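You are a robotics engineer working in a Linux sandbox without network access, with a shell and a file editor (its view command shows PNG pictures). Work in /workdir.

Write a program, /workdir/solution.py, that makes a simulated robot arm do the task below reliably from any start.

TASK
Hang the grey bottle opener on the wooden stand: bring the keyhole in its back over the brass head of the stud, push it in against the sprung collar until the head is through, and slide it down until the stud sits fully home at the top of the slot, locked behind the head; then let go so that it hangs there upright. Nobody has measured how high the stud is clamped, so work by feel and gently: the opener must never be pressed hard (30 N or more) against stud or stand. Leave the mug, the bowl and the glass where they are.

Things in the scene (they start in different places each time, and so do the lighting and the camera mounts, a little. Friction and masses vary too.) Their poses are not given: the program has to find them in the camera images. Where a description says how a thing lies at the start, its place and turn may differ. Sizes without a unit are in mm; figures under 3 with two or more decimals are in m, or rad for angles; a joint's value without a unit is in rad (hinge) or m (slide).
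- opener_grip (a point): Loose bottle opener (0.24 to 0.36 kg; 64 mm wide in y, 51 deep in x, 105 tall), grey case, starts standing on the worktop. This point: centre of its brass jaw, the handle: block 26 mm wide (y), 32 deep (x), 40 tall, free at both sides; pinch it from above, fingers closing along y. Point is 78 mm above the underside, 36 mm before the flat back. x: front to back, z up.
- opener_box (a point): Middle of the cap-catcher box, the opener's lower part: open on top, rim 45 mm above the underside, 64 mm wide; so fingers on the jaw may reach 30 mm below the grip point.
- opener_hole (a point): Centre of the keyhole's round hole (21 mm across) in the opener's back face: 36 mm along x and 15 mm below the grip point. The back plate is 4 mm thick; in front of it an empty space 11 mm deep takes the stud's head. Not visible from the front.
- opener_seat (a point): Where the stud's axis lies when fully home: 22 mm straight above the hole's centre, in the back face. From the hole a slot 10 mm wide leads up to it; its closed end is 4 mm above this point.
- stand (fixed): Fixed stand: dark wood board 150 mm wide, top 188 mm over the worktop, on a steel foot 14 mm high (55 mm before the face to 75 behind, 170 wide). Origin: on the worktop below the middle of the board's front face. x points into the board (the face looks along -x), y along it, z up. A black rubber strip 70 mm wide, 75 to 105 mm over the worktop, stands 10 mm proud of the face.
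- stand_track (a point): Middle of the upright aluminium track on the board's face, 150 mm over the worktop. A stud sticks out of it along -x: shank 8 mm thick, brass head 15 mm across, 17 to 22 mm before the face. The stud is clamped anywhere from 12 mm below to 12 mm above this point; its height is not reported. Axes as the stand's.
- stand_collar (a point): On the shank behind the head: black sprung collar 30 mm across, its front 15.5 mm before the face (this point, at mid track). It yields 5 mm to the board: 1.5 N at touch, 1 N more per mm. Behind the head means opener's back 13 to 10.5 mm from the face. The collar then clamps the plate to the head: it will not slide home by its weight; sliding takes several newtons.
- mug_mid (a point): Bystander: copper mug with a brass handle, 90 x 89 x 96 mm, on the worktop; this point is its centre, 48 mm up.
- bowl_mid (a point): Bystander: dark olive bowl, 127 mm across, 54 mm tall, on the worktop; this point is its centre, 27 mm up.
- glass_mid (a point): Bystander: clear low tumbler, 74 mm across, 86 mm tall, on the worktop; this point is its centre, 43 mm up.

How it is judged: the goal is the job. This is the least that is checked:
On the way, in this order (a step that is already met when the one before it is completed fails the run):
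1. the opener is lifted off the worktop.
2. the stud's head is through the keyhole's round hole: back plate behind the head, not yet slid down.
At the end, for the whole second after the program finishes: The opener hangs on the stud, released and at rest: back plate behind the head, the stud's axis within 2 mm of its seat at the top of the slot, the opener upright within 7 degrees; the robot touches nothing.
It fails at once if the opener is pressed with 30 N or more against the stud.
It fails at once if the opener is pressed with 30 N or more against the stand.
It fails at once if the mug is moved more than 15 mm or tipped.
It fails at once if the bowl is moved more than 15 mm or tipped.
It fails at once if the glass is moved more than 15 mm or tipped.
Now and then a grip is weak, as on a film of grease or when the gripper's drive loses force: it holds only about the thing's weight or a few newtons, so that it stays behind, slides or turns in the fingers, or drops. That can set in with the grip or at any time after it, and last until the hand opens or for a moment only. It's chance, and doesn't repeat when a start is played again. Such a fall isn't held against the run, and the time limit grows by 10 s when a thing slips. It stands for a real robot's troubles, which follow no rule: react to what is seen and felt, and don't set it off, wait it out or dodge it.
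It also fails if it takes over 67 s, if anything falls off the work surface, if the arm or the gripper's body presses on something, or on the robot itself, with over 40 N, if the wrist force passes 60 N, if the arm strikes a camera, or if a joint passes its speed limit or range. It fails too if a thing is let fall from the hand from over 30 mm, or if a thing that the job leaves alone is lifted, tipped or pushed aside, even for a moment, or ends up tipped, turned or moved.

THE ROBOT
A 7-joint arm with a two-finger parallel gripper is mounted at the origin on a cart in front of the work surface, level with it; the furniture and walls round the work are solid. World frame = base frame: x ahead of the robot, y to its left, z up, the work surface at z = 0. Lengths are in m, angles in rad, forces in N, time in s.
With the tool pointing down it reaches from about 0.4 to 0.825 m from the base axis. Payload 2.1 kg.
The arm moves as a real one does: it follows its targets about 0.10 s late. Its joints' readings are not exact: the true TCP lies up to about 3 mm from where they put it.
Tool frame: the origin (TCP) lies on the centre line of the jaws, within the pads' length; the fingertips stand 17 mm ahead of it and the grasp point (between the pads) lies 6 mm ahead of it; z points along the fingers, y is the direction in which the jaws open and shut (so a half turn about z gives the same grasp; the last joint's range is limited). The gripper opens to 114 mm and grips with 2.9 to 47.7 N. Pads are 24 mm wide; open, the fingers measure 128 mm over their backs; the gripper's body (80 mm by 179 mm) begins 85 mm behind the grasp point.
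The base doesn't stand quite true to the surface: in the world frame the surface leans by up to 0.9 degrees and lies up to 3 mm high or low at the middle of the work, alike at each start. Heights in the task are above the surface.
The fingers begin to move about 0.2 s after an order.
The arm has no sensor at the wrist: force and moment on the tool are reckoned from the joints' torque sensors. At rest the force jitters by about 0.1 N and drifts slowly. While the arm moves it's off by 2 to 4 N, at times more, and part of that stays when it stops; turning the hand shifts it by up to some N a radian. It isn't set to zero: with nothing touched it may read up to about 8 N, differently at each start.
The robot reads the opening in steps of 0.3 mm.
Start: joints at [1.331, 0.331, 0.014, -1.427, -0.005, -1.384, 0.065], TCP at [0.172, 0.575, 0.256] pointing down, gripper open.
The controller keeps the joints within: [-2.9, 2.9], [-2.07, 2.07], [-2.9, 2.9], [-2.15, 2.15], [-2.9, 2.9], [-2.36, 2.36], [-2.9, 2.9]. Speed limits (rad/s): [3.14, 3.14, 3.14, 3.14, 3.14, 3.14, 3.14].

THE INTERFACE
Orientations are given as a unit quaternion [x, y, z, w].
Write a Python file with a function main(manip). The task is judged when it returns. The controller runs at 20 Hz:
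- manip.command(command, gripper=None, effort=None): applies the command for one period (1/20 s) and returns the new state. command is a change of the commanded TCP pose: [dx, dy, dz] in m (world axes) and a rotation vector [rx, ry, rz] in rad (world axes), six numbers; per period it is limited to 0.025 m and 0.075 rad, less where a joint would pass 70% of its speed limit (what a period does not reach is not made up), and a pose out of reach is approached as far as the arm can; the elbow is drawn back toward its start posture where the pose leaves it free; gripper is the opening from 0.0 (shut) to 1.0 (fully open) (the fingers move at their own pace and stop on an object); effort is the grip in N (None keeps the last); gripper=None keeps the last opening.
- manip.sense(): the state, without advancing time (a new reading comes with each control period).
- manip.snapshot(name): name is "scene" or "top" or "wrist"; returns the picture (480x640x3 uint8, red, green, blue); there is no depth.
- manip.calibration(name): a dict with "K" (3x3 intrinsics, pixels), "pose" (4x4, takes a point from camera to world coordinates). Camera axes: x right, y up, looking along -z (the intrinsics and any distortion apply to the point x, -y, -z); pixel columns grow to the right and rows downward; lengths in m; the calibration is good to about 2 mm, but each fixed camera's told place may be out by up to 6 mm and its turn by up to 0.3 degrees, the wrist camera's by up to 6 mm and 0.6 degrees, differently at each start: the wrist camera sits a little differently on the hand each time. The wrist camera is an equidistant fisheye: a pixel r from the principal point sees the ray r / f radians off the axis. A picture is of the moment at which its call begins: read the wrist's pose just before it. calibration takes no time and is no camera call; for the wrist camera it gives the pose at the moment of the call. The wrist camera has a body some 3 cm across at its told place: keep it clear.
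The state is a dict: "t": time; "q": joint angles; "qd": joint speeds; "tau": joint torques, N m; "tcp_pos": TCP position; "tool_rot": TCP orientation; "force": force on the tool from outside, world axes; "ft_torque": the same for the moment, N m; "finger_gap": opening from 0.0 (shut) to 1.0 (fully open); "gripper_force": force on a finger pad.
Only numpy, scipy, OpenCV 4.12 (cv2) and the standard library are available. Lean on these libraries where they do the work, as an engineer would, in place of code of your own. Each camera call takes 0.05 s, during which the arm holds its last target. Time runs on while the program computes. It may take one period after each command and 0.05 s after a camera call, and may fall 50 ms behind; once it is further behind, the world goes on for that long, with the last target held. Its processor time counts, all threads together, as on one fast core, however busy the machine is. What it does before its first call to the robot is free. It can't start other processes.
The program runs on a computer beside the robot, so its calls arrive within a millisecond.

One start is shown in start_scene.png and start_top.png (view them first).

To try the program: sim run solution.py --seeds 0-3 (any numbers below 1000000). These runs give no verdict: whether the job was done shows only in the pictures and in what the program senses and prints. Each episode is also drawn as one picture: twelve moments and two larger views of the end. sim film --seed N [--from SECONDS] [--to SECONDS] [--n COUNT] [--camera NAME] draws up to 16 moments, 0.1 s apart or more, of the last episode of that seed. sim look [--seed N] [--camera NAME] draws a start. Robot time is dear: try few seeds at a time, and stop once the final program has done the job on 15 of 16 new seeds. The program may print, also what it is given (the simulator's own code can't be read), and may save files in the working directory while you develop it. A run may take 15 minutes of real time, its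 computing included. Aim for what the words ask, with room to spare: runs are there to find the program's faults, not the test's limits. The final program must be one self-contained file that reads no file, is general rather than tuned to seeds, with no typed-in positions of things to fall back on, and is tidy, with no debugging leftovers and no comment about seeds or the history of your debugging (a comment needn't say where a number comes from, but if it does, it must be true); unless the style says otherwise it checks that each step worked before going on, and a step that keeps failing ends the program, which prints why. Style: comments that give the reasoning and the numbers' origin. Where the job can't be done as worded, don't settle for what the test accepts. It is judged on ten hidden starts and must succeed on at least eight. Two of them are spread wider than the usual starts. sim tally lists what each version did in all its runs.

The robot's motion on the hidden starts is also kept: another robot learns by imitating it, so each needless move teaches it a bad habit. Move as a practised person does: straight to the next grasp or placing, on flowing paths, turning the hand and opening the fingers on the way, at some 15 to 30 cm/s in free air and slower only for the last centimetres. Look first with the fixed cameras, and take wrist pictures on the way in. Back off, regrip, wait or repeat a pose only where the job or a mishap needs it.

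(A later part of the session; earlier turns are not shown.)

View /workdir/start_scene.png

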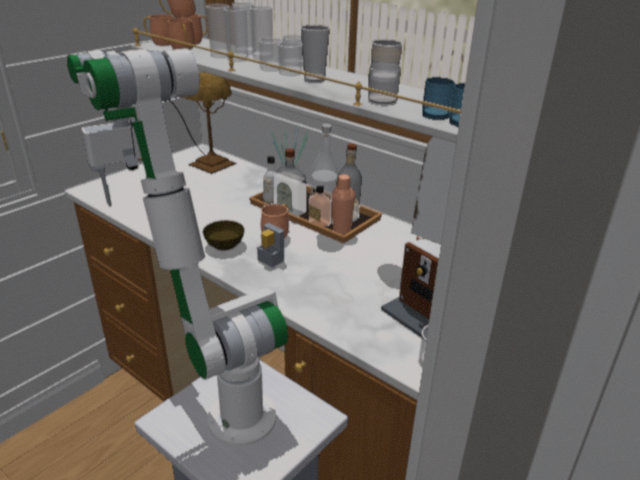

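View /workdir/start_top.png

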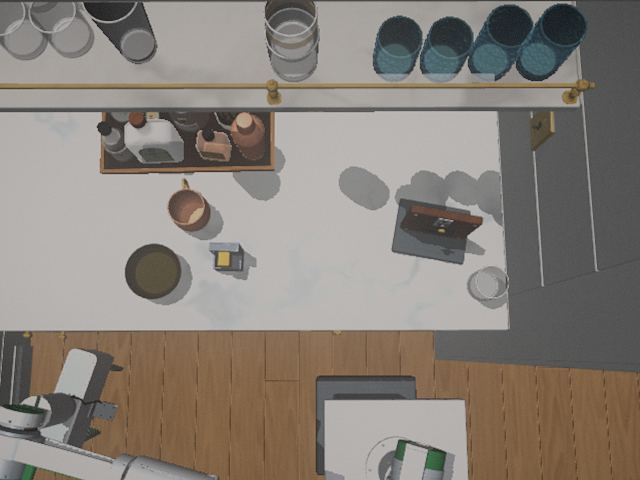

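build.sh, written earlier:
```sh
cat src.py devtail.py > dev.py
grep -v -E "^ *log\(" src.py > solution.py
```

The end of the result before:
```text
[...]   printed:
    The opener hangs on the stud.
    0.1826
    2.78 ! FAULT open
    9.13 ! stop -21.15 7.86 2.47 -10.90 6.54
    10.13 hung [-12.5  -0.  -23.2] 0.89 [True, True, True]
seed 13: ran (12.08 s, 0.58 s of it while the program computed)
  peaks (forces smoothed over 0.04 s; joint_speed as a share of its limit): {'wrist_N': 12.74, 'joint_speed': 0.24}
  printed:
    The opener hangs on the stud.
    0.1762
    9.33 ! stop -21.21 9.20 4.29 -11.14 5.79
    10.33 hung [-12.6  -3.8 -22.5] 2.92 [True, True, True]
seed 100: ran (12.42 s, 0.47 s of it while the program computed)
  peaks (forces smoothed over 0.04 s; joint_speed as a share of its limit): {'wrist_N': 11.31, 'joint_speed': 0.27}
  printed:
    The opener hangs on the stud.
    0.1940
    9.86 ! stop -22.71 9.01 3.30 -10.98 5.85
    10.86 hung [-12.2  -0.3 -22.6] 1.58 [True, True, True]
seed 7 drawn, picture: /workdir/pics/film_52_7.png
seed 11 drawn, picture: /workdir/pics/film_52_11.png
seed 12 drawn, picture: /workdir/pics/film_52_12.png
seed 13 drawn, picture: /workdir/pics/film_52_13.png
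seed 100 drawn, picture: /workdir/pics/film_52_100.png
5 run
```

```bash
cd /workdir && cat src.py && cat build.sh devtail.py
```

```text
"""Hang the bottle opener on the stand's stud.

1. The top camera places opener and stand to about 10 mm.
2. On the way in, wrist pictures are matched against block models of the finger pads (which
   calibrates the camera's mount) and of the opener, and the jaw is pinched.
3. On the way to the stand the same camera follows the opener in the fingers and measures stand
   and stud. As hole and stud are seen by one camera, its errors and the arm's largely cancel.
4. The rest goes by feel: push over the head against the collar (probing if the head meets the
   plate), slide down until the slot's end is felt, let go, and look that it hangs.

A small slip in the fingers is allowed for in the aim. After a large one the opener is stood on
the worktop, or left on the stud, and gripped afresh. One that has toppled is not stood up again.

Poses are 4x4 matrices in metres. Sizes of parts and positions of the keyhole are in mm. They come
from the task's description unless marked as measured.
"""
import itertools

import cv2
import numpy as np
from scipy.spatial.transform import Rotation

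cv2.setNumThreads(1)        # the time of all threads is charged, so more of them gain nothing
MM = 1e-3
DEG = np.pi / 180
inv, norm = np.linalg.inv, np.linalg.norm


class Mishap(Exception):
    """A step did not work, and another try may."""


class Stop(Exception):
    """Another try would not help."""


# ---------------------------------------------------------------- poses

def pose(pos=(0, 0, 0), rotvec=(0, 0, 0)):
    """Transform from a position and a rotation vector."""
    T = np.eye(4)
    T[:3, :3] = Rotation.from_rotvec(np.array(rotvec, float)).as_matrix()
    T[:3, 3] = pos
    return T


def twist(T):
    """Position and rotation vector of a transform, as six numbers."""
    return np.r_[T[:3, 3], Rotation.from_matrix(T[:3, :3]).as_rotvec()]


def nudged(T, d):
    """T moved by six such numbers in its own axes."""
    return T @ pose(d[:3], d[3:])


def moved(T, d):
    """T moved by six such numbers in world axes, turning about its own origin."""
    result = pose(rotvec=d[3:]) @ T
    result[:3, 3] = T[:3, 3] + d[:3]
    return result


def difference(a, b):
    """The d for which moved(b, d) is a."""
    return np.r_[a[:3, 3] - b[:3, 3], twist(a @ inv(b))[3:]]


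def shift(x=0.0, y=0.0, z=0.0):
    """Pure translation, in mm."""
    T = np.eye(4)
    T[:3, 3] = x * MM, y * MM, z * MM
    return T


def apply(T, points):
    return points @ T[:3, :3].T + T[:3, 3]


def spread(mm, degrees):
    """Six standard deviations of a pose."""
    return np.r_[np.broadcast_to(mm, 3) * MM, np.broadcast_to(degrees, 3) * DEG]


def grid(xs, ys, zs):
    """All combinations of the coordinates given in mm, as points in m."""
    return np.array(list(itertools.product(xs, ys, zs))) * MM


# ---------------------------------------------------------------- the job's numbers

PERIOD = 0.05           # s
LAG = 0.09              # s by which the arm follows its targets (measured)
FULL_GAP = 114.0
JAW_WIDTH = 26.0
OPEN_GAP = 56.0         # 15 mm either side of the jaw, and the fingers hardly wider than the case
GRIP_FORCE = 45.0       # N, near the gripper's 47.7, as the slide levers on the jaw
BUMP_FORCE = 13.0       # N of sudden change; free motion gives up to 7.5 (measured)

GRIP_HEIGHT = 78.0      # the opener's frame is at its grip point, this far over its underside
HOLE = shift(36, 0, -15)
SLOT = 22.0             # from the hole's centre to the seat
# The tool in the opener's frame. The fingertips reach 23 of the 30 mm allowed below the grip point, and
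# the fingers' sides are 2 mm from the case: if the grip weakens, the opener wedges instead of swinging out.
GRASP = pose((3.5 * MM, 0, -6 * MM), (np.pi, 0, 0))
CARRY_HEIGHT = 115.0    # of the underside; the tallest bystander, the mug, is 96

HEAD_X = -19.5          # middle of the stud's head in the stand's frame
TRACK_HEIGHT = 150.0
# Depths of the opener's back in that frame: the head begins at -22, and behind it is -13 to -10.5.
STANDOFF = -27.0
PUSHED_IN = -11.7
# Forces in N. The reading wanders by about 2 while the arm creeps, and 30 is forbidden.
BLOCKED = 6.0           # before the collar is reached there should be none
COLLAR_STOP = 10.5      # the collar, fully in, gives 6.5
END_STOP = 4.5          # rise over the sliding drag that marks the slot's end
SLIDE_LIMIT = 13.0      # the drag itself is 1 to 5 (measured)
# Where to feel for the hole, (y, z) from where the stud was seen: in steps within the head's 3 mm
# of play either way, then over all of the track's 12 mm.
PROBES = [(0, 0), (0, 3), (0, -3), (3, 0), (-3, 0), (0, 7), (0, -7), (0, 11), (0, -11)]
# Slips that are borne, (mm, degrees). Just off the worktop a fresh grip is cheap. In the air, 12 mm still
# leaves 30 of the jaw's 40 between the pads. With the head in the hole the opener cannot fall.
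SLIP_AT_LIFT, SLIP_IN_AIR, SLIP_ON_HEAD = (4, 5), (12, 13), (16, 20)
TRIES = 5               # one takes some 10 of the 67 s


# ---------------------------------------------------------------- shapes

# Mixes of red, green and blue in which a part stands out from what is round it.
YELLOWNESS = np.float32([0.5, 0.5, -1])
GREENNESS = np.float32([-2, 4, -2])
PALENESS = np.float32([0, 0.3, 0.5])


class Block:
    """A box, given by its spans, with its edges sampled every `step` for matching against a picture."""
    NORMALS = np.vstack([-np.eye(3), np.eye(3)])

    def __init__(self, x, y, z, radius=0.0, tint=None, step=3.0):
        self.lo, self.hi = np.array([x, y, z]).T * MM
        self.radius, self.tint, self.step = radius * MM, tint, step
        core = np.r_[self.lo + self.radius, self.hi - self.radius]      # the box within the rounded edges
        self.planes = core * np.repeat([-1, 1], 3)
        points, tangents, faces = [], [], []
        for f, g in itertools.combinations(range(6), 2):
            if f % 3 == g % 3:
                continue
            axis = 3 - f % 3 - g % 3
            length = core[axis + 3] - core[axis]
            count = max(1, int(length / (step * MM)))
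            p = np.empty((count, 3))
            p[:, f % 3], p[:, g % 3] = core[f], core[g]
            p[:, axis] = core[axis] + length * (np.arange(count) + 0.5) / count
            points.append(p)
            tangents += [np.eye(3)[axis]] * count
            faces += [(f, g)] * count
        self.points, self.tangents, self.faces = np.vstack(points), np.array(tangents), np.array(faces)

    def edges(self, eye):
        """Edge points that face the eye, with their tangents and outward directions."""
        facing = (self.NORMALS @ eye > self.planes)[self.faces]
        # A rounded edge, or one within a single tint, is sharp only where it is the outline.
        only_outline = self.radius > 0 or self.tint is not None
        keep = facing[:, 0] != facing[:, 1] if only_outline else facing.any(1)
        p, t = self.points[keep], self.tangents[keep]
        out = np.cross(t, p - eye)
        out /= norm(out, axis=1, keepdims=True) + 1e-12
        out[np.sum(out * self.NORMALS[self.faces[keep]].sum(1), 1) < 0] *= -1
        return p + self.radius * out, t, out

    def hides(self, eye, points):
        """Which of the sight lines from the eye pass through the box."""
        margin = (-0.3 if self.radius else 0.3) * MM        # a sharp box also swallows the seams on its faces
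        with np.errstate(divide="ignore", invalid="ignore"):
            a = (self.lo - margin - eye) / (points - eye)
            b = (self.hi + margin - eye) / (points - eye)
        return np.minimum(a, b).max(1) < np.minimum(np.maximum(a, b).min(1), 1)


class Head:
    """The stud's head about its centre, seen from above and in front: a short brass cylinder along x."""
    tint, step = YELLOWNESS, 3.0
    RADIUS, HALF = 7.4 * MM, 2.3 * MM       # 15 by 5 mm, less a little for its rounded corners

    def edges(self, eye):
        """As Block.edges: the near side of the back rim, the far side of the front rim, and both flanks."""
        arc, side = np.linspace(-55, 55, 15) * DEG, np.full(8, 90 * DEG)
        a = np.arctan2(eye[1], eye[2]) + np.r_[arc, arc + np.pi, side, -side]
        flank = np.linspace(-0.65, 0.65, 8)
        x = np.r_[np.ones(15), -np.ones(15), flank, flank][:, None] * (1, 0, 0)
        radial = np.c_[0 * a, np.sin(a), np.cos(a)]
        on_rim = np.abs(x[:, :1]) == 1
        tangent = np.where(on_rim, np.cross(radial, (1, 0, 0)), (1, 0, 0))
        return self.RADIUS * radial + self.HALF * x, tangent, np.where(on_rim, x, radial)

    def hides(self, eye, points):
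        return np.zeros(len(points), bool)


def pads(gap):
    """The two green finger pads in the tool's frame (measured in wrist pictures)."""
    half = gap / 2
    return [Block((-11, 11), y, (-41, 16), tint=GREENNESS, step=2)
            for y in ((half, half + 2.5), (-half - 2.5, -half))]


def hand(gap):
    """Roughly what hides things from the wrist camera: both tapering fingers and the gripper's body."""
    half = gap / 2
    fingers = [Block((-12, 12), y, z, step=1e3) for thick, z in ((9, (-25, 17)), (14, (-80, -25)))
               for y in ((half, half + thick), (-half - thick, -half))]
    return fingers + [Block((-40, 38), (-90, 90), (-140, -118), step=1e3)]


# Case, cap box and brass jaw. The fronts of case and box and the jaw's rounding are measured in wrist pictures.
OPENER = [Block((17.3, 36), (-32, 32), (-78, 27)),
          Block((-14, 17.3), (-32, 32), (-78, -33)),
          Block((-16, 17.3), (-13, 13), (-20, 20), radius=2, tint=YELLOWNESS, step=2)]
# The board's thickness, the track's size and the roundings are measured likewise.
BOARD = [Block((0, 18), (-75, 75), (4, 188), radius=3),
         Block((-2.3, 0), (-15, 15), (118, 182), tint=PALENESS, step=1.2)]
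STAND = BOARD + [Block((-55, 75), (-85, 85), (0, 14), radius=3, step=6)]
HEAD = [Head()]


# ---------------------------------------------------------------- pictures

class View:
    """One picture with its camera, and the matching of models (lists of shapes) against it."""

    def __init__(self, rgb, calibration, fisheye):
        self.rgb = cv2.GaussianBlur(rgb, (3, 3), 0.6).astype(np.float32)
        self.K, self.pose, self.fisheye = calibration["K"], calibration["pose"], fisheye
        self.tool = self.gap = self.velocity = None     # of hand and camera at that moment; the arm fills them in
        self.smear = 0.0        # motion blur of the thing being matched, as a standard deviation in pixels
        self.screens = []       # (pose in the camera's frame, blocks) of what is in the way

    def project(self, p):
        """Pixels of points in the camera's frame."""
        x, y, depth = p[..., 0], -p[..., 1], -p[..., 2]
        if self.fisheye:
            r = np.sqrt(x * x + y * y) + 1e-9
            scale = np.arctan2(r, depth) / r
        else:
            scale = 1 / depth
        return np.stack([x * scale, y * scale], -1) * self.K[0, 0] + self.K[:2, 2]

    def at_height(self, px, z):
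        """World point at height z that is seen at a pixel."""
        u, v = (np.asarray(px) - self.K[:2, 2]) / self.K[0, 0]
        r = np.hypot(u, v) + 1e-9
        ray = self.pose[:3, :3] @ (u, -v, -r / np.tan(r) if self.fisheye else -1)
        return self.pose[:3, 3] + ray * (z - self.pose[2, 3]) / ray[2]

    def inside(self, px, border):
        return np.all((px > border) & (px < np.array(self.rgb.shape[1::-1]) - 1 - border), axis=-1)

    def colours(self, px):
        return cv2.remap(self.rgb, px.astype(np.float32), None, cv2.INTER_LINEAR, borderMode=cv2.BORDER_REPLICATE)

    def visible_edges(self, model, T):
        """Unhidden edge samples of a model at camera pose T: points, pixels, outward normals and tints."""
        eye = inv(T)[:3, 3]
        parts = [shape.edges(eye) for shape in model]
        p, tangent, out = (np.vstack(column) for column in zip(*parts))
        owner = np.repeat(np.arange(len(model)), [len(part[0]) for part in parts])
        tint = np.float32([np.zeros(3) if shape.tint is None else shape.tint for shape in model])[owner]
        seen = apply(T, p)
        px = self.project(seen)
        keep = self.inside(px, 4)
        for i, shape in enumerate(model):
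            keep &= (owner == i) | ~shape.hides(eye, p)
        for screen, blocks in self.screens:
            back = inv(screen)
            there = apply(back, seen)
            for block in blocks:
                keep &= ~block.hides(back[:3, 3], there)
        along = self.project(apply(T, p + MM * tangent)) - px
        # Thin foreshortened edges to a sample every 3 pixels, so that each counts by its length in the picture.
        run = np.cumsum(np.minimum(norm(along, axis=1) * np.array([shape.step for shape in model])[owner] / 3, 1))
        keep &= np.diff(np.floor(run + 1e-6), prepend=0) > 0
        normal = along[:, ::-1] * (1, -1) / (norm(along, axis=1, keepdims=True) + 1e-9)
        normal[np.sum(normal * (self.project(apply(T, p + MM * out)) - px), 1) < 0] *= -1
        return p[keep], px[keep], normal[keep], tint[keep]

    @staticmethod
    def contrast(step, brightness, tint):
        """Size of a colour step (inner less outer side) for the brightness; a tint must be on the inner side."""
        tinted = np.maximum(np.einsum("nsc,nc->ns", step, tint), 0)
        plain = np.sqrt(np.einsum("nsc,nsc->ns", step, step) / 3)
        return np.where(tint.any(1)[:, None], tinted, plain) / (brightness + 20)

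    @staticmethod
    def edginess(contrast):
        """0 to 1. It saturates, so that many fair edges beat a few strong ones."""
        return contrast / (contrast + 0.12)

    def search(self, model, poses, offsets):
        """The best of the poses, each moved by each of the offsets (camera axes), and its score."""
        best, best_score = poses[0], 0.0
        for T in poses:
            p, _, normal, tint = self.visible_edges(model, T)
            if len(p) < 20:
                continue
            thin = slice(None, None, len(p) // 120 + 1)
            px = self.project((apply(T, p[thin])[:, None] + offsets).astype(np.float32))
            across = 1.5 * normal[thin, None]
            inner, outer = self.colours(px - across), self.colours(px + across)
            brightness = (inner + outer) @ np.full(3, 1 / 6, np.float32)
            score = self.edginess(self.contrast(inner - outer, brightness, tint[thin])).mean(0)
            i = np.argmax(score)
            if score[i] > best_score:
                best, best_score = pose(offsets[i]) @ T, score[i]
        return best, best_score

    def measure(self, px, normal, tint, reach):
        """How far along its normal each edge really lies, preferring `reach` pixels, and how far to trust that."""
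        # The colour is sampled every half pixel and compared 1 pixel either side, more if it is smeared.
        extra = round(2 * self.smear)
        count, lag = int(4 * reach) + 3 + extra, 4 + 2 * extra
        s = np.arange(-count, count + 1) / 2
        profile = self.colours(px[:, None] + s[:, None] * normal[:, None])
< truncated lines 323-840 >
...min(130, 75 + aside + turn)
            rise = [shift(z=over - height) @ start] if height < 60 else []
            return rise + [grasp @ shift(-4.5, 0, -over), grasp @ shift(-4.5, 0, -24), grasp]

        arm.travel(plan, watch)
        log('at grasp', twist(inv(scene.poses["opener"] @ GRASP) @ arm.tool), twist(scene.poses['mount']), twist(scene.poses['opener']))
        self.stood = scene.poses["opener"]
        if self.home is None:
            self.home = self.stood
            scene.level_stand()
        arm.close()
        if abs(arm.gap - JAW_WIDTH) > 3:
            raise Mishap("the fingers closed to %.0f mm, not on the jaw" % arm.gap)
        # The pads centre and square the jaw, which gives the first guess of how it sits.
        sits = twist(GRASP @ inv(arm.tool) @ self.stood) * (1, 0, 1, 0, 1, 0)
        self.grip = Grip(nudged(inv(GRASP @ self.camera_on_tool()), sits), self.screened(arm.picture()))

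    def carry(self):
        """Lift the opener and swing it round to just before the stud, measuring stand and stud on the way."""
        scene, arm = self.scene, self.arm
        x, side, _ = self.hole()
        # If it has fallen right under the stud, it must come out as it goes up.
        out = min(0, -45 - x) if abs(side) < 60 and x < 0 else 0
        lifted = shift(*scene.poses["stand"][:3, 0] * out) @ shift(z=CARRY_HEIGHT + 10) @ arm.ref

        def watch(view):
            self.track(view)
            lifting = norm((self.opener() - self.stood)[:2, 3]) < 15 * MM
            self.grip.check(SLIP_AT_LIFT if lifting else SLIP_IN_AIR)
            if lifting and arm.drive_weak():
                raise Mishap("the fingers have lost their force")
            stand = scene.observe(self.screened(view, by_opener=True), "stand", STAND)
            if stand is not None:
                scene.observe_stud(view, *stand)
            elif scene.rough("stand") and not lifting and norm(self.hole()) < 70:
                raise Mishap("the wrist camera does not find the stand where it was expected")

        def plan():
            return [lifted] + [self.tool_for(T) for T in self.way_in(self.stood) + [self.hole_at(STANDOFF, 0, 0)]]

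        arm.travel(plan, watch, brake=0.12, end=0.02, sharp=scene.sharp_speed)
        self.rest = arm.force(4)

    def creep(self, aim, free):
        """One period of slow motion of the keyhole to aim, with a look at the grip every few periods."""
        arm = self.arm
        d = difference(self.tool_for(self.hole_at(*aim)), arm.ref)
        # After a slip the hand eases over to its new place, at most 2 mm and 1 degree a period.
        arm.step(moved(arm.ref, d / max(1, norm(d[:3]) / (2 * MM), norm(d[3:]) / DEG)), free)
        if arm.since_picture >= 4:
            self.track(arm.picture())
        log('creep', np.array(aim), self.hole(), self.felt())

    def probe(self, y, z):
        """Push the hole at (y, z) over the head and against the collar; returns the depth aimed at, or None."""
        x, waited = STANDOFF, 0
        while True:
            depth, *off = self.hole() - (0, y, z)
            push = -self.felt()[0]
            self.grip.check(SLIP_IN_AIR if depth < -20.5 else SLIP_ON_HEAD)
            # The arm coasts on by some 0.6 mm (measured).
            if depth > PUSHED_IN - 0.6 or (depth > -14 and push > COLLAR_STOP):
                return x
            if push > (BLOCKED if depth < -17 else COLLAR_STOP + 2) or x > 0:
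                log('!', 'blocked', depth, push)
                return None
            if depth < -22.5 and norm(off) > 1.2 and waited < 16:
                waited += 1         # the head has only 3 mm of play: line up before they meet
            else:
                x += 1.0 if depth < -14 else 0.6        # mm a period
            self.creep((x, y, z), free=depth < -22 and push < 3)

    def push_in(self):
        """Get the head through the hole, feeling for it if need be; returns the depth aimed at."""
        probes = list(PROBES)
        for _ in range(len(probes) + 2):
            (y, z), before = probes[0], self.grip.pose
            x = self.probe(y, z)
            if x is not None:
                self.scene.stud += np.array([0, y, z]) * MM
                return x
            self.arm.unload()
            self.arm.travel(lambda: [self.tool_for(self.hole_at(STANDOFF, y, z))], self.track, top=0.05, free=False)
            # A miss that comes of a slip says nothing against that spot.
            if norm((inv(before @ HOLE) @ self.grip.pose @ HOLE)[:3, 3]) < 2 * MM:
                probes.append(probes.pop(0))
        raise Mishap("the head did not go through the hole anywhere along the track")

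    def slide_home(self, x):
        """Slide down with the collar held in until the slot's end is felt; x is the depth aimed at so far."""
        y, z = 0.0, self.hole()[2]
        heights, drags = [], []
        while True:
            (depth, aside, height), (push, sideways, drag) = self.hole(), self.felt() * (-1, 1, 1)
            heights.append(height)
            drags.append(drag)
            # The end is a rise in force together with a halt, near where it should be. Either alone is friction.
            halted = len(heights) > 4 and heights[-3] - height < 0.45
            near_end = height < 4.5 - SLOT
            if halted and near_end and drag > max(np.median(drags[-12:]), 0) + END_STOP:
                break
            if drag > SLIDE_LIMIT or z < -SLOT - 10:
                break
            # The arm gives about 0.3 mm a newton (measured), so the aim has to lead the depth that is wanted.
            x += np.clip(0.2 * (PUSHED_IN - depth), -0.3, 0.3) if push < COLLAR_STOP else -0.2
            # Joint friction pulls it aside as the motion turns downward; in the slot, the slot's sides steer.
            y = np.clip(y + (-0.3 * aside if abs(sideways) < 2.5 else 0.05 * sideways), -3, 3)
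            z -= 0.6 if near_end or drag > 7 else 1.1       # mm a period
            self.creep((x, y, z), free=False)
            self.grip.check(SLIP_ON_HEAD)
        log('!', 'stop', height, drag, np.median(drags[-12:]), depth, push)
        if abs(height + SLOT) > 4.5 or heights[max(-3, -len(heights))] - height > 1:
            self.arm.unload()
            raise Mishap("the slide did not come to rest at the slot's end, but %.0f mm down" % -height)
        # The slot's end tells the stud's height better than any picture.
        self.scene.stud[2] += (height + SLOT) * MM

    def let_go(self):
        """Take the load off and open the fingers."""
        self.scene.place("opener", self.opener(), spread(3, 3))
        self.grip = None
        self.arm.ref = self.arm.tool
        self.arm.open()

    def withdraw(self):
        """Leave upward and away from the board, checking on the way that the opener hangs home."""
        scene = self.scene
        clear = shift(*scene.poses["stand"][:3, 0] * -25) @ shift(z=60) @ self.arm.ref
        seen = []
        self.arm.travel(lambda: [clear], lambda view: seen.append(self.see_opener(view)))
        lean = np.arccos(min(1, self.opener()[:3, 2] @ scene.poses["stand"][:3, 2])) / DEG
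        log('hung', self.hole(), lean, seen)
        # The seat has been felt; from above, a picture can only confirm the height to some 2 mm.
        if not (any(seen) and self.on_stud() and self.hole()[2] < 3 - SLOT and lean < 6):
            raise Mishap("once let go, the opener was not seen hanging home")

    def attempt(self):
        self.pick()
        if self.on_stud():
            self.rest = self.arm.force(1)
            depth = self.hole()[0]
        else:
            self.carry()
            depth = self.push_in()
        self.slide_home(depth)
        self.let_go()
        self.withdraw()

    # -- mishaps

    def free_place(self, above):
        """The first spot of bare worktop on the line from under a pose back to the opener's starting place."""
        line = (inv(self.home) @ above)[:3, 3] * (1, 1, 0)
        view = self.overview
        grey = cv2.GaussianBlur(view.rgb.min(2), (0, 0), 0.8)
        # Whatever stands there is dark, coloured or, like the glass, has edges; marble has only soft veins.
        busy = (cv2.morphologyEx(grey, cv2.MORPH_GRADIENT, np.ones((3, 3))) > 10) | (grey < 90)
        footprint = grid(range(-40, 61, 2), range(-56, 57, 2), [-GRIP_HEIGHT])      # with 24 mm all round
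        for share in np.linspace(1, 0.1, 10):
            place = self.home @ pose(line * share)
            x, y, _ = self.hole(place)
            if x > -60 and abs(y) < 190:        # the gripper's body, 179 mm wide, would come down on the board
                continue
            px = view.project(apply(inv(view.pose) @ place, footprint))
            if view.inside(px, 1).all() and not busy[tuple(np.round(px[:, ::-1]).astype(int).T)].any():
                return place
        return self.home

    def set_down(self):
        """Stand the held opener on the worktop, leaving the stand by the way it came."""
        arm = self.arm
        x, y, z = self.hole()
        corners = []
        if norm((self.opener() - self.stood)[:2, 3]) < 25 * MM:
            place = self.stood
        elif x > -90 and abs(y) < 60:
            if x > -30:         # off the head gently, by the middle of the hole if it is through
                off = [self.hole_at(x, 0, 0)] if x > -20 and z < -2 else []
                off.append(self.hole_at(-34, y, 0 if x > -20 else z))
                arm.travel(lambda: [self.tool_for(T) for T in off], self.track, top=0.03, free=False)
            corners = self.way_in(self.home)[1::-1]
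            place = self.free_place(corners[-1])
        else:
            place = self.free_place(self.opener())
        corners += [place @ shift(z=(inv(place) @ (corners[-1] if corners else self.opener()))[2, 3] / MM), place]
        log('!', 'set down', [twist(T)[:3] / MM for T in corners])
        # If it cannot be seen, it may hang lower than is thought.
        arm.travel(lambda: [self.tool_for(T) for T in corners], self.track,
                   top=0.04 if self.grip.unseen else 0.22, brake=0.2)

    def find_again(self):
        """Look for the loose opener: where it was let go or last stood, then all round, then from higher up."""
        scene, arm = self.scene, self.arm
        guesses = [scene.poses["opener"], self.stood]
        for _ in range(3):
            view = arm.picture()
            for guess in guesses:
                scene.place("opener", guess, spread(6, 4))
                # Standing on the stand's foot it is 14 mm up.
                if self.see_opener(view) and (self.on_stud() or self.opener()[2, 3] < (GRIP_HEIGHT + 20) * MM):
                    return
            view.pose = scene.camera(view)
            found = find_opener(view)
            if found is None:
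                found = find_opener(arm.picture("top"))
            if found is not None:
                scene.place("opener", found, spread((7, 7, 8), (2, 2, 3)))
                return
            # From 0.27 m the wrist camera sees half a metre of worktop; moving back also clears the top camera's view.
            higher = pose((0, 0, 0.27 - arm.ref[2, 3])) @ arm.ref
            back = pose((self.stood - higher)[:3, 3] * (0.6, 0.6, 0)) @ higher
            arm.travel(lambda: [higher, back])
        raise Stop("the opener is neither standing nor hanging anywhere in sight")

    def recover(self):
        """Get back to a known state: the opener at rest on the worktop or the stud, and the hand open."""
        arm = self.arm
        for _ in range(3):
            if self.grip is None or arm.empty():
                break
            try:
                self.track(arm.picture())
                if not self.on_stud() and self.clearance() > 3:
                    self.set_down()
                self.let_go()
            except Mishap as mishap:
                log('!', 'while recovering', mishap)
                print("While setting the opener down:", mishap)
        if self.grip is not None and not arm.empty():
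            raise Stop("the opener cannot be set down")
        self.grip = None
        arm.open()
        self.find_again()
        log('!', 'found', twist(self.opener()), self.hole())


def main(manip):
    job = Job(manip)
    try:
        job.survey()
        for _ in range(TRIES):
            try:
                job.attempt()
                print("The opener hangs on the stud.")
                return
            except Mishap as mishap:
                log('!', 'mishap', mishap)
                print("Mishap:", mishap)
                job.recover()
        raise Stop("%d tries have failed" % TRIES)
    except (Stop, Mishap) as reason:
        print("Giving up:", reason)
cat src.py devtail.py > dev.py
grep -v -E "^ *log\(" src.py > solution.py


import pickle as _pk, os as _os, traceback as _tb
np.set_printoptions(precision=1, suppress=True, linewidth=200)
FAULT = {}
BIAS = {}
_L = []; _M = [None]
def log(tag, *a, rec=None, quiet=None):
    t = _M[0].sense()['t'] if _M[0] else 0
    def f(x):
        if isinstance(x, np.ndarray) and x.shape == (6,): return '%s%s' % (x[:3] / MM, x[3:] / DEG)
        if isinstance(x, (float, np.floating)): return '%.2f' % x
        return str(x)
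    _L.append((t, tag, a, rec, quiet, f))
_main = main
def main(manip):
    _M[0] = manip
    key = '%.4f' % manip.calibration('top')['pose'][1, 3]
    class W:
        n = 0; done = False
        def __getattr__(s, k): return getattr(manip, k)
        def command(s, c, g=None, e=None):
            if key in FAULT and not s.done:
                mode, t0, steps = FAULT[key]
                if manip.sense()['t'] >= t0 and (g == 0 or s.n):
                    if not s.n: log('!', 'FAULT', mode)
                    s.n += 1
                    if g > 0 or s.n > steps: s.done = True
                    elif mode == 'open': g = 27.5 / 114
                    else: e = mode
            return manip.command(c, g, e)
    if key in BIAS:
        orig = Job.push_in
        def push_in(self):
            self.scene.stud += np.array(BIAS[key]) * MM
            return orig(self)
        Job.push_in = push_in
    try: _main(W())
    except BaseException: print(_tb.format_exc())
    txt = ['%.2f %s %s' % (t, tag, ' '.join(f(x) for x in a)) for t, tag, a, rec, q, f in _L if q is None]
    open('data/run_%s.txt' % key, 'w').write('\n'.join(txt) + '\n')
    print(key); print('\n'.join([l for l in txt if l.split()[1] in ('!', 'hung')]))
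    views = [q for t, tag, a, rec, q, f in _L if tag == 'picture']
    ids = {id(v): i for i, v in enumerate(views)}
    _pk.dump(dict(views=[dict(v.__dict__, rgb=cv2.imencode('.png', v.rgb.astype(np.uint8))[1], screens=[]) for v in views],
                  recs=[(t, tag, a, ids[id(rec[0])], rec[2]) for t, tag, a, rec, q, f in _L if rec],
                  steps=[q for t, tag, a, rec, q, f in _L if tag == 'step']), open('data/run_%s.pkl' % key, 'wb'))
```

```bash
cd /workdir && sed -n 320,590p src.py
```

```bash
cd /workdir && sed -n 590,845p src.py
```

```text
        count, lag = int(4 * reach) + 3 + extra, 4 + 2 * extra
        s = np.arange(-count, count + 1) / 2
        profile = self.colours(px[:, None] + s[:, None] * normal[:, None])
        if extra:
            profile = cv2.GaussianBlur(profile, (4 * extra + 1, 1), extra, borderType=cv2.BORDER_REPLICATE)
        step = self.contrast(profile[:, :-lag] - profile[:, lag:], profile.mean((1, 2))[:, None], tint)
        left, mid, right, s = step[:, :-2], step[:, 1:-1], step[:, 2:], s[3 + extra:-3 - extra]
        trust = ((mid >= left) & (mid > right) & (mid > 0.05)) * self.edginess(mid)
        pick = np.arange(len(px)), np.argmax(trust * np.exp(-0.5 * (s / reach) ** 2), axis=1)
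        a, b, c = left[pick], mid[pick], right[pick]
        top = 0.25 * (a - c) / np.minimum(a - 2 * b + c, -1e-6)       # of the parabola through the three
        return s[pick[1]] + np.clip(top, -0.5, 0.5), trust[pick]

    def fit(self, model, T, sigma, reaches=(4, 2, 1.5)):
        """Refine camera pose T on the edges; returns it, its covariance and the share of edges found.

        sigma is how far T may be out, in the model's axes. A true fit finds 0.7 to 1 of the edges (measured).
        """
        guess, prior = T, np.diag(sigma ** -2.0)
        for reach in reaches:
            p, px, normal, tint = self.visible_edges(model, T)
            if len(p) < 20:
                return guess, inv(prior), 0.0
            found, trust = self.measure(px, normal, tint, reach)
            # How far each edge moves across itself for each of the six small motions.
            axes = np.eye(3)[:, None]
            motions = np.concatenate([np.tile(axes, (1, len(p), 1)), np.cross(axes, p)])
            J = np.sum((self.project(apply(T, p + 1e-5 * motions)) - px) * normal, axis=2).T / 1e-5
            before, move = twist(inv(guess) @ T), np.zeros(6)
            for scale in reach * np.array([1, 0.6, 0.4, 0.3]):      # tightening Cauchy weights shed shadows' edges
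                w = trust / (1 + ((found - J @ move) / scale) ** 2)
                information = (J.T * w) @ J + prior
                move = np.linalg.solve(information, (J.T * w) @ found - prior @ before)
            T = nudged(T, move)
        slack = max(1, self.smear)
        return T, inv(information) * slack ** 2, np.mean((trust > 0) & (np.abs(found - J @ move) < slack))

    def patches(self, hues, saturation, values):
        """Centre, the two ends of the long axis, and area of each patch of a colour, in pixels."""
        hsv = cv2.cvtColor(self.rgb.astype(np.uint8), cv2.COLOR_RGB2HSV)
        mask = cv2.inRange(hsv, (hues[0], saturation, values[0]), (hues[1], 255, values[1]))
        mask = cv2.morphologyEx(mask, cv2.MORPH_CLOSE, np.ones((3, 3), np.uint8))
        for contour in cv2.findContours(mask, cv2.RETR_LIST, cv2.CHAIN_APPROX_SIMPLE)[0]:
            area = cv2.contourArea(contour)
            if area > 30:
                a, b, c, _ = cv2.boxPoints(cv2.minAreaRect(contour))
                centre, half = (a + c) / 2, max(b - a, c - b, key=norm) / 2
                yield centre, (centre - half, centre + half), area


def reachable(point):
    """In front of the robot and within its reach of 0.4 to 0.825 m, with some slack."""
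    return point[0] > 0.25 and 0.33 < norm(point[:2]) < 0.86


def best_fit(view, model, candidates, offsets, sigma):
    """World pose of the model from the best of several groups of world poses, or None."""
    to_camera = inv(view.pose)
    offsets = offsets @ to_camera[:3, :3].T
    found = [view.search(model, [to_camera @ T for T in poses], offsets) for poses in candidates]
    if not found:
        return None
    T, score = max(found, key=lambda result: result[1])
    T, _, share = view.fit(model, T, sigma)
    log('best_fit', [round(float(f[1]), 2) for f in found], share)
    # The real things score 0.6 or more, look-alikes up to 0.54 (measured).
    return view.pose @ T if score > 0.55 and share > 0.5 else None


def find_stand(view):
    """The board is a dark red-brown patch, 150 mm long or more with its face; it faces the robot's side."""
    candidates = []
    for centre, ends, _ in view.patches((0, 14), 55, (15, 135)):
        middle = view.at_height(centre, 0.15) * (1, 1, 0)
        along = view.at_height(ends[1], 0.15) - view.at_height(ends[0], 0.15)
        if reachable(middle) and 0.12 < norm(along) < 0.25:
            inward = np.cross(along, (0, 0, 1))
            inward *= np.sign(inward @ middle)
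            yaw = np.arctan2(inward[1], inward[0])
            candidates.append([pose(middle, (0, 0, yaw + turn * DEG)) for turn in range(-12, 13, 3)])
    steps = np.arange(-32, 33, 4)
    return best_fit(view, STAND, candidates, grid(steps, steps, [0]), spread((8, 8, 3), (0.5, 0.5, 4)))


def find_opener(view):
    """The standing opener's jaw is a stout brass patch, 26 by 32 mm or longer where its side shows."""
    candidates = []
    for centre, ends, area in view.patches((16, 32), 85, (65, 255)):
        jaw = view.at_height(centre, 0.09)
        length = norm(view.at_height(ends[1], 0.09) - view.at_height(ends[0], 0.09))
        if reachable(jaw) and 0.022 < length < 0.06 and area > 0.4 * norm(ends[1] - ends[0]) ** 2:
            jaw[2] = GRIP_HEIGHT * MM
            candidates.append([pose(jaw, (0, 0, yaw * DEG)) for yaw in range(-180, 180, 10)])
    steps = np.arange(-6, 7, 2)
    return best_fit(view, OPENER, candidates, grid(steps, steps, [0]), spread((5, 5, 3), (0.5, 0.5, 6)))


def fit_held(view, guess):
    """View.fit for the opener in the fingers. Grey on a dark ground can mislead, so the jaw's front must agree."""
    T, cov, share = view.fit(OPENER, guess, spread((2, 1, 2), (0.7, 2, 0.7)))
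    _, px, normal, tint = view.visible_edges(OPENER, T)
    front = tint.any(1) & (normal[:, 1] > 0.8)
    if not front.any():
        return T, cov, 0.0
    px, normal = px[front], normal[front]
    # Any contrast counts here: the floor beyond may be as yellow as the brass.
    found, trust = view.measure(px, normal, 0 * tint[front], 1.5)
    brass = view.colours((px - 4 * normal)[None])[0] @ YELLOWNESS > 15
    return T, cov, share * min(1, 0.2 + np.mean(brass & (np.abs(found) < 1.5) & (trust > 0.3)))


# ---------------------------------------------------------------- estimates

class Scene:
    """Joint Kalman estimate of the opener's and the stand's poses and of the wrist camera's own errors.

    Those are its mounting and its delay: a picture taken on the move shows the middle of its exposure.
    """
    SLOTS = {"mount": slice(0, 6), "opener": slice(6, 12), "stand": slice(12, 18)}
    DELAY = 18

    def __init__(self):
        self.poses = {"mount": np.eye(4)}       # the told mount is out by up to 6 mm and 0.6 degrees
        self.delay = 0.008                      # s; from 1 ms in bright light to 17 in dim (measured)
        self.cov = np.diag(np.r_[np.tile(spread(3.5, 0.35), 3), 0.007] ** 2)
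        self.stud = np.array([HEAD_X, 0, TRACK_HEIGHT]) * MM        # the head's centre in the stand's frame
        self.stud_cov = np.diag(np.array([0.3, 0.3, 12]) * MM) ** 2

    def place(self, name, T, sigma):
        """Start a thing's estimate anew."""
        slot = self.SLOTS[name]
        self.poses[name] = T
        self.cov[slot] = self.cov[:, slot] = 0
        self.cov[slot, slot] = np.diag(sigma ** 2)

    def rough(self, name):
        """Whether it has yet to be seen by the wrist camera."""
        slot = self.SLOTS[name]
        return self.cov[slot, slot][:2, :2].trace() > (6 * MM) ** 2

    def level_stand(self):
        """The stand is on the same worktop as the opener, whose lean has been seen from close by."""
        worktop = self.poses["opener"] @ shift(z=-GRIP_HEIGHT)
        flat = twist(inv(worktop) @ self.poses["stand"]) * (1, 1, 0, 0, 0, 1)
        self.place("stand", nudged(worktop, flat), spread((7, 7, 3), (0.4, 0.4, 3)))

    def stud_frame(self):
        """The stand's axes, placed where the stud's axis meets the board's face."""
        return self.poses["stand"] @ pose(self.stud) @ shift(-HEAD_X)

    def camera(self, view):
        """Where the wrist camera really was when it took a picture."""
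        return nudged(view.pose, -self.delay * view.velocity) @ self.poses["mount"]

    def sharp_speed(self):
        """The speed at which the camera moves 2.5 mm during an exposure; it is low only in dim light."""
        return 1.25 * MM / np.clip(self.delay, 0.004, 0.025)

    def update(self, name, velocity, expected, measured, cov):
        """Take in a pose measured in the camera's frame; name None is the hand, which moves with the camera."""
        back = inv(expected)
        R = back[:3, :3]
        H = np.zeros((6, len(self.cov)))
        H[:, :6] = -np.block([[R, np.cross(back[:3, 3], R.T).T], [np.zeros((3, 3)), R]])
        noise = cov + np.diag(spread(0.3, 0.1) ** 2)        # the models are not exact
        if name:
            slot = self.SLOTS[name]
            H[:, slot] = np.eye(6)
            H[:, self.DELAY] = drift = -H[:, :6] @ velocity
            noise += np.outer(drift, drift) * (0.3 * self.delay) ** 2       # nor is the velocity
            # The error of the arm's readings changes as it moves, so the newest picture counts most.
            self.cov[slot, slot] += np.diag(spread(0.5, 0.05) ** 2)
        gain = self.cov @ H.T @ inv(H @ self.cov @ H.T + noise)
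        change = gain @ twist(back @ measured)
        self.cov -= gain @ H @ self.cov
        self.delay += change[self.DELAY]
        self.poses = {key: nudged(T, change[self.SLOTS[key]]) for key, T in self.poses.items()}

    def observe(self, view, name, model):
        """Match a model in a wrist picture and update; returns its camera pose and covariance, or None."""
        if name:
            expected = inv(self.camera(view)) @ self.poses[name]
            # The exposure lasts twice the delay, and things are some 0.2 m from the camera.
            sweep = 2 * self.delay * norm(view.velocity[:3]) / 0.2 * view.K[0, 0]
            view.smear = np.clip(0.3 * (sweep - 1), 0, 3)
        else:
            expected = inv(view.pose @ self.poses["mount"]) @ view.tool
        in_frame = view.inside(view.project(apply(expected, np.vstack([block.points for block in model]))), 4)
        if in_frame.mean() < 0.6:
            return None
        sigma = spread(4, (0.7, 0.7, 2) if name == "stand" else 2)
        T, cov, share = view.fit(model, expected, sigma)
        rough = name and self.rough(name)
        if rough or share < 0.8:        # it may be further off than the edges can be followed
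            steps = np.arange(-10, 11) * (2 if rough else 1)
            guess, _ = view.search(model, [expected], grid(steps, steps, [-5, 0, 5]))
            T, cov, share = max((T, cov, share), view.fit(model, guess, sigma), key=lambda fit: fit[2])
        log('observe', name, share, twist(inv(expected) @ T), self.delay * 1e3, rec=(view, model, T))
        if share < 0.65:
            return None
        self.update(name, view.velocity, expected, T, cov)
        return T, cov

    def observe_stud(self, view, stand, stand_cov):
        """Place the head on the stand as the same picture shows it; views at a slant give its height."""
        expected = stand @ pose(self.stud)
        # From behind the head, the collar overlaps it.
        if inv(expected)[0, 3] > 0 or not view.inside(view.project(expected[:3, 3]), 22):
            return
        track = np.arange(-14, 15) + TRACK_HEIGHT - self.stud[2] / MM
        T, score = view.search(HEAD, [expected], grid([-0.7, 0, 0.7], [-0.7, 0, 0.7], track) @ stand[:3, :3].T)
        T, cov, share = view.fit(HEAD, T, spread((3, 3, 10), 0.01), reaches=(2, 1.5))
        if score > 0.55 and share > 0.55:
            lever = np.hstack([np.eye(3), np.cross(np.eye(3), self.stud).T])    # stand's error -> error at the stud
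            noise = cov[:3, :3] + lever @ stand_cov @ lever.T + np.eye(3) * (0.2 * MM) ** 2
            gain = self.stud_cov @ inv(self.stud_cov + noise)
            self.stud += gain @ ((inv(stand) @ T)[:3, 3] - self.stud)
            self.stud_cov -= gain @ self.stud_cov
        log('stud', score, share, self.stud / MM, np.sqrt(self.stud_cov[2, 2]) / MM)


class Grip:
    """The opener's pose in the wrist camera's frame while it is in the fingers."""

    def __init__(self, guess, view):
        self.pose = self.first = guess
        self.cov = np.diag(spread(1.5, 1) ** 2)
        self.unseen = 0         # pictures in a row in which it was not made out
        self.follow(view)
        self.first = self.pose

    def follow(self, view):
        T, cov, share = fit_held(view, self.pose)
        # Between flat pads it can only slide along them and turn about their normal: search near, then far.
        for enough, around, turns, forward, up, keep in (
                (0.7, self.pose, range(-4, 5, 2), np.arange(-3, 3.1, 0.75), np.arange(-6, 4, 1.5), 1),
                (0.55, self.first, range(-12, 33, 4), np.arange(-9, 10, 1.5), np.arange(-34, 9, 2), 3)):
            if share < enough:
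                slides = grid(forward, [0], up) @ around[:3, :3].T
                guesses = [view.search(OPENER, [around @ pose(rotvec=(0, a * DEG, 0))], slides) for a in turns]
                fits = [fit_held(view, guess) for guess, _ in sorted(guesses, key=lambda g: -g[1])[:keep]]
                T, cov, share = max([(T, cov, share)] + fits, key=lambda fit: fit[2])
        log('track', share, twist(inv(self.first) @ T), np.sqrt(np.diag(cov)), _M[0].sense()['gripper_force'], rec=(view, OPENER, T))
        if share < 0.55:
            self.unseen += 1
            return
        self.unseen = 0
        # Average the pictures while it sits still, but believe the newest when it differs by 5 sigma.
        d = twist(inv(self.pose) @ T)
        self.cov += np.diag(spread(0.2, 0.15) ** 2)
        if d @ np.linalg.solve(self.cov + cov, d) > 25:
            self.cov += np.diag(spread(5, 5) ** 2)
        gain = self.cov @ inv(self.cov + cov)
        self.cov -= gain @ self.cov
        self.pose = nudged(self.pose, gain @ d)

    def check(self, limits):
        """Raise if it has slipped by more than the limits (mm, degrees) since the fingers closed."""
        if self.unseen > 2:
            raise Mishap("the opener cannot be seen in the fingers")
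        d = twist(inv(self.first) @ self.pose)
        slid, turned = norm(d[:3]) / MM, norm(d[3:]) / DEG
        if slid > limits[0] or turned > limits[1]:
            raise Mishap("the opener slid %.0f mm and turned %.0f degrees in the fingers" % (slid, turned))


# ---------------------------------------------------------------- motion

def rounded(points):
    """A path of straight legs joined by parabolas, which take half of each leg but at most 100 mm."""
    t = np.linspace(0, 1, 16)[:, None]
```

```text
    t = np.linspace(0, 1, 16)[:, None]
    path = [points[:1]]
    for before, corner, after in zip(points, points[1:], points[2:]):
        a, b = (leg * min(0.5, 0.1 / (norm(leg[:3]) + 1e-9)) for leg in (before - corner, after - corner))
        path.append(corner + (1 - t) ** 2 * a + t ** 2 * b)
    return np.vstack(path + [points[-1:]])


def tool_pose(state):
    return pose(state["tcp_pos"], Rotation.from_quat(state["tool_rot"]).as_rotvec())


class Arm:
    """Makes the tool follow a reference pose, and takes pictures on the move."""
    WEIGHTS = np.repeat([1, 0.2], 3)    # a radian counts as 0.2 m of path, which keeps turns under 1.5 rad/s

    def __init__(self, manip):
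        self.manip = manip
        self.states = [manip.sense()] * 10      # the last ten periods', newest last
        self.tool = self.ref = self.sent = tool_pose(self.states[-1])
        self.refs = [self.ref] * 10
        self.trim = np.zeros(6)     # what must be added to the reference for the readings to meet it
        self.opening = OPEN_GAP
        self.speed = 0.0
        self.since_picture = 0

    @property
    def gap(self):
        return self.states[-1]["finger_gap"] * FULL_GAP

    def force(self, periods=2):
        return np.mean([state["force"] for state in self.states[-periods:]], axis=0)

    def empty(self):
        return self.opening == 0 and self.gap < JAW_WIDTH - 4

    def drive_weak(self):
        return max(state["gripper_force"] for state in self.states[-4:]) < 0.7 * GRIP_FORCE

    def step(self, ref, free=True):
        """One control period towards ref. Only a free hand is trimmed: in contact that would wind up force."""
        d = difference(moved(ref, self.trim), self.sent)
        d /= max(1, norm(d[:3]) / 0.025, norm(d[3:]) / 0.075)       # the controller's limits for one period
        self.states = self.states[1:] + [self.manip.command(d, self.opening / FULL_GAP, GRIP_FORCE)]
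        self.refs = self.refs[1:] + [ref]
        self.tool, self.ref, self.sent = tool_pose(self.states[-1]), ref, moved(self.sent, d)
        self.since_picture += 1
        if free:
            times = [state["t"] for state in self.states[-4:]]
            errors = np.array([difference(T, self.tool) for T in self.refs[-4:]])
            error = [np.interp(times[-1] - LAG, times, column) for column in errors.T]
            # Joint friction causes brief errors of some mm, which the clipping keeps from being learned.
            self.trim += 0.12 * np.clip(error, -spread(1.5, 0.2), spread(1.5, 0.2))
        log('step', quiet=(self.states[-1], ref, self.trim.copy()))

    def picture(self, name="wrist"):
        now, before = self.manip.sense(), self.states[-2]
        calibration = self.manip.calibration(name)
        view = View(self.manip.snapshot(name), calibration, fisheye=name == "wrist")
        view.tool, view.gap = tool_pose(now), now["finger_gap"] * FULL_GAP
        earlier = tool_pose(before) @ inv(view.tool) @ view.pose
        view.velocity = twist(inv(earlier) @ view.pose) / max(now["t"] - before["t"], PERIOD)
        self.since_picture = 0
        log('picture', quiet=view)
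        return view

    def unload(self):
        """Stop pressing: stay where the hand is."""
        self.speed = 0.0
        self.step(self.tool, free=False)

    def travel(self, plan, watch=None, top=0.27, brake=0.35, end=0.0, sharp=None, free=True):
        """Flow through the corner poses plan(), which may change on the way.

        watch is given a wrist picture after every fourth period; if it raises, the hand first slows to a halt.
        top, end and sharp() are speeds: the highest, the last, and the highest over the last 110 mm.
        brake is the deceleration, in m/s^2.
        """
        start = self.ref

        def corners():
            return np.array([np.zeros(6)] + [difference(T, start) for T in plan()])

        points, u, trouble = corners(), 0.0, None
        while True:
            wanted = points if trouble else corners()
            points = points + 0.4 * (wanted - points)       # a new estimate bends the path, without a jump
            path = rounded(points)
            us = np.linspace(0, 1, len(path))
            lengths = np.r_[0, np.cumsum(norm(np.diff(path, axis=0) * self.WEIGHTS, axis=1) + 1e-9)]
            done = np.interp(u, us, lengths)
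            left = lengths[-1] - done
            # A picture holds the target for one period: the steps either side of it share that time.
            dt = PERIOD * (1.5 if watch and self.since_picture in (0, 3) else 1)
            self.speed = min(top, self.speed + (-1.5 if trouble else 0.7) * dt, np.sqrt(end ** 2 + 2 * brake * left))
            if sharp:
                self.speed = min(self.speed, np.sqrt(sharp() ** 2 + 0.7 * max(0, left - 0.11)))
            if trouble and self.speed <= 0:
                self.speed = 0.0
                raise trouble
            u = np.interp(done + self.speed * dt, lengths, us)
            self.step(moved(start, np.array([np.interp(u, us, column) for column in path.T])), free)
            if free and norm(self.force() - np.mean([s["force"] for s in self.states[:6]], axis=0)) > BUMP_FORCE:
                self.unload()
                raise Mishap("the hand ran into something")
            if self.empty():
                trouble = Mishap("the opener has left the fingers")
            if watch and self.since_picture >= 4 and not trouble:
                try:
                    watch(self.picture())
                except Mishap as mishap:
                    trouble = mishap
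            if u >= 1 and not trouble and norm(wanted[-1, :3] - points[-1, :3]) < 0.5 * MM:
                self.speed = end
                return

    def close(self):
        """Shut the fingers and wait until they press, or meet."""
        self.opening, self.speed = 0.0, 0.0
        for _ in range(30):
            before = self.gap
            self.step(self.ref, free=self.gap > JAW_WIDTH + 8)
            pressing = self.gap < JAW_WIDTH + 8 and self.states[-1]["gripper_force"] > 2
            if abs(self.gap - before) < 0.4 and (pressing or self.gap < 5):
                return

    def open(self):
        """Open the fingers and wait until they are clear of the jaw."""
        self.opening, self.speed = OPEN_GAP, 0.0
        for _ in range(30):
            if self.gap > JAW_WIDTH + 12:
                return
            self.step(self.ref, free=False)
        raise Stop("the fingers do not open")


# ---------------------------------------------------------------- the job

class Job:
    def __init__(self, manip):
        self.arm = Arm(manip)
        self.scene = Scene()
        self.told_mount = inv(self.arm.tool) @ manip.calibration("wrist")["pose"]
        self.pads_seen = 0
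        self.overview = None        # the top camera's picture of the start
        self.home = None            # the opener's pose at the start: a free place, and the worktop's plane
        self.stood = None           # its pose when it was last gripped
        self.grip = None            # while it is in the hand
        self.rest = None            # the force reading before the opener touches anything

    # -- where things are

    def camera_on_tool(self):
        return self.told_mount @ self.scene.poses["mount"]

    def opener(self):
        if self.grip is None:
            return self.scene.poses["opener"]
        return self.arm.tool @ self.camera_on_tool() @ self.grip.pose

    def hole(self, opener=None):
        """The keyhole's centre from the stud's root, mm; x is minus the back's distance from the face."""
        return (inv(self.scene.stud_frame()) @ (self.opener() if opener is None else opener) @ HOLE)[:3, 3] / MM

    def hole_at(self, x, y, z):
        """The opener's pose, square to the board, for which hole() is that."""
        return self.scene.stud_frame() @ shift(x, y, z) @ inv(HOLE)

    def clearance(self):
        """Height of the opener's underside over the worktop, mm."""
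        return (inv(self.home) @ self.opener())[2, 3] / MM

    def on_stud(self):
        """The head is inside the opener, and from 5 mm down the slot's shoulders hold it."""
        x, y, z = self.hole()
        return x > -16.5 and abs(y) < 4 and -SLOT - 5 < z < -5

    def tool_for(self, opener):
        """Tool pose that brings the held opener to a world pose."""
        return opener @ inv(self.camera_on_tool() @ self.grip.pose)

    def felt(self):
        """Force on the held opener in the stand's axes."""
        return (self.arm.force() - self.rest) @ self.scene.poses["stand"][:3, :3]

    def way_in(self, place):
        """Opener poses that lead from carrying height over a place to the stud's axis, 20 mm before the head."""
        x, side, _ = self.hole(place)
        high = GRIP_HEIGHT + (HOLE[2, 3] - self.scene.stud[2]) / MM + CARRY_HEIGHT
        # From 110 mm out the camera, which rides 40 mm ahead of the opener's back, sees the stud at a slant.
        # That corner leans toward the place so as to round the board's end. The descent comes late, to pass
        # over the glass, yet leaves a straight run in which the joints' friction settles.
        return [self.hole_at(-110, 0.3 * (side + np.sign(side) * max(x, 0)), high),
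                self.hole_at(-56, 0, high / 2), self.hole_at(-42, 0, 0)]

    # -- looking

    def screened(self, view, by_opener=False):
        """The view, leaving out the edges that the hand hides, and the board or else the held opener."""
        board = inv(self.scene.camera(view)) @ self.scene.poses["stand"]
        view.screens = [(inv(self.camera_on_tool()), hand(view.gap)),
                        (self.grip.pose, OPENER) if by_opener else (board, BOARD)]
        return view

    def see_opener(self, view):
        return self.scene.observe(self.screened(view), "opener", OPENER) is not None

    def track(self, view):
        if self.arm.empty():
            raise Mishap("the opener has left the fingers")
        self.grip.follow(self.screened(view))

    # -- the steps

    def survey(self):
        """Find stand and opener with the top camera, whose calibration is good to about 10 mm on the worktop."""
        for _ in range(3):
            self.overview = self.arm.picture("top")
            found = {"stand": find_stand(self.overview), "opener": find_opener(self.overview)}
            missing = [name for name, T in found.items() if T is None]
            if not missing:
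                for name, T in found.items():
                    log('survey', name, twist(T))
                    self.scene.place(name, T, spread((7, 7, 4), (0.7, 0.7, 3)))
                self.stood = found["opener"]
                return
        raise Stop("the top camera shows no " + " and no ".join(missing))

    def pick(self):
        """Come down on the jaw, correcting the aim with wrist pictures, and pinch it."""
        scene, arm = self.scene, self.arm
        start = arm.ref
        away = twist(inv(scene.poses["opener"] @ GRASP) @ start)
        aside, height, turn = norm(away[:2]) / MM, -away[2] / MM, norm(away[3:]) / DEG

        def watch(view):
            if self.pads_seen < 3 and abs(view.gap - OPEN_GAP) < 1:
                self.pads_seen += scene.observe(view, None, pads(view.gap)) is not None
            distance = norm((scene.poses["opener"] @ GRASP - view.tool)[:3, 3])
            if distance < 0.25:     # from further off it is small and at the picture's rim
                self.see_opener(view)
            if distance < 0.11 and scene.rough("opener"):
                raise Mishap("the wrist camera does not find the opener where it was expected")

        def plan():
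            grasp = scene.poses["opener"] @ GRASP
            if height < 45 and aside < 9 and turn < 25:         # still astride the jaw
                return [grasp]
            # The fingertips reach the case's top 50 mm above the grasp. They pass it plumb and 6 mm clear,
            # and close in on its front only at the end.
            over = min(130, 75 + aside + turn)
            rise = [shift(z=over - height) @ start] if height < 60 else []
            return rise + [grasp @ shift(-4.5, 0, -over), grasp @ shift(-4.5, 0, -24), grasp]

        arm.travel(plan, watch)
        log('at grasp', twist(inv(scene.poses["opener"] @ GRASP) @ arm.tool), twist(scene.poses['mount']), twist(scene.poses['opener']))
```

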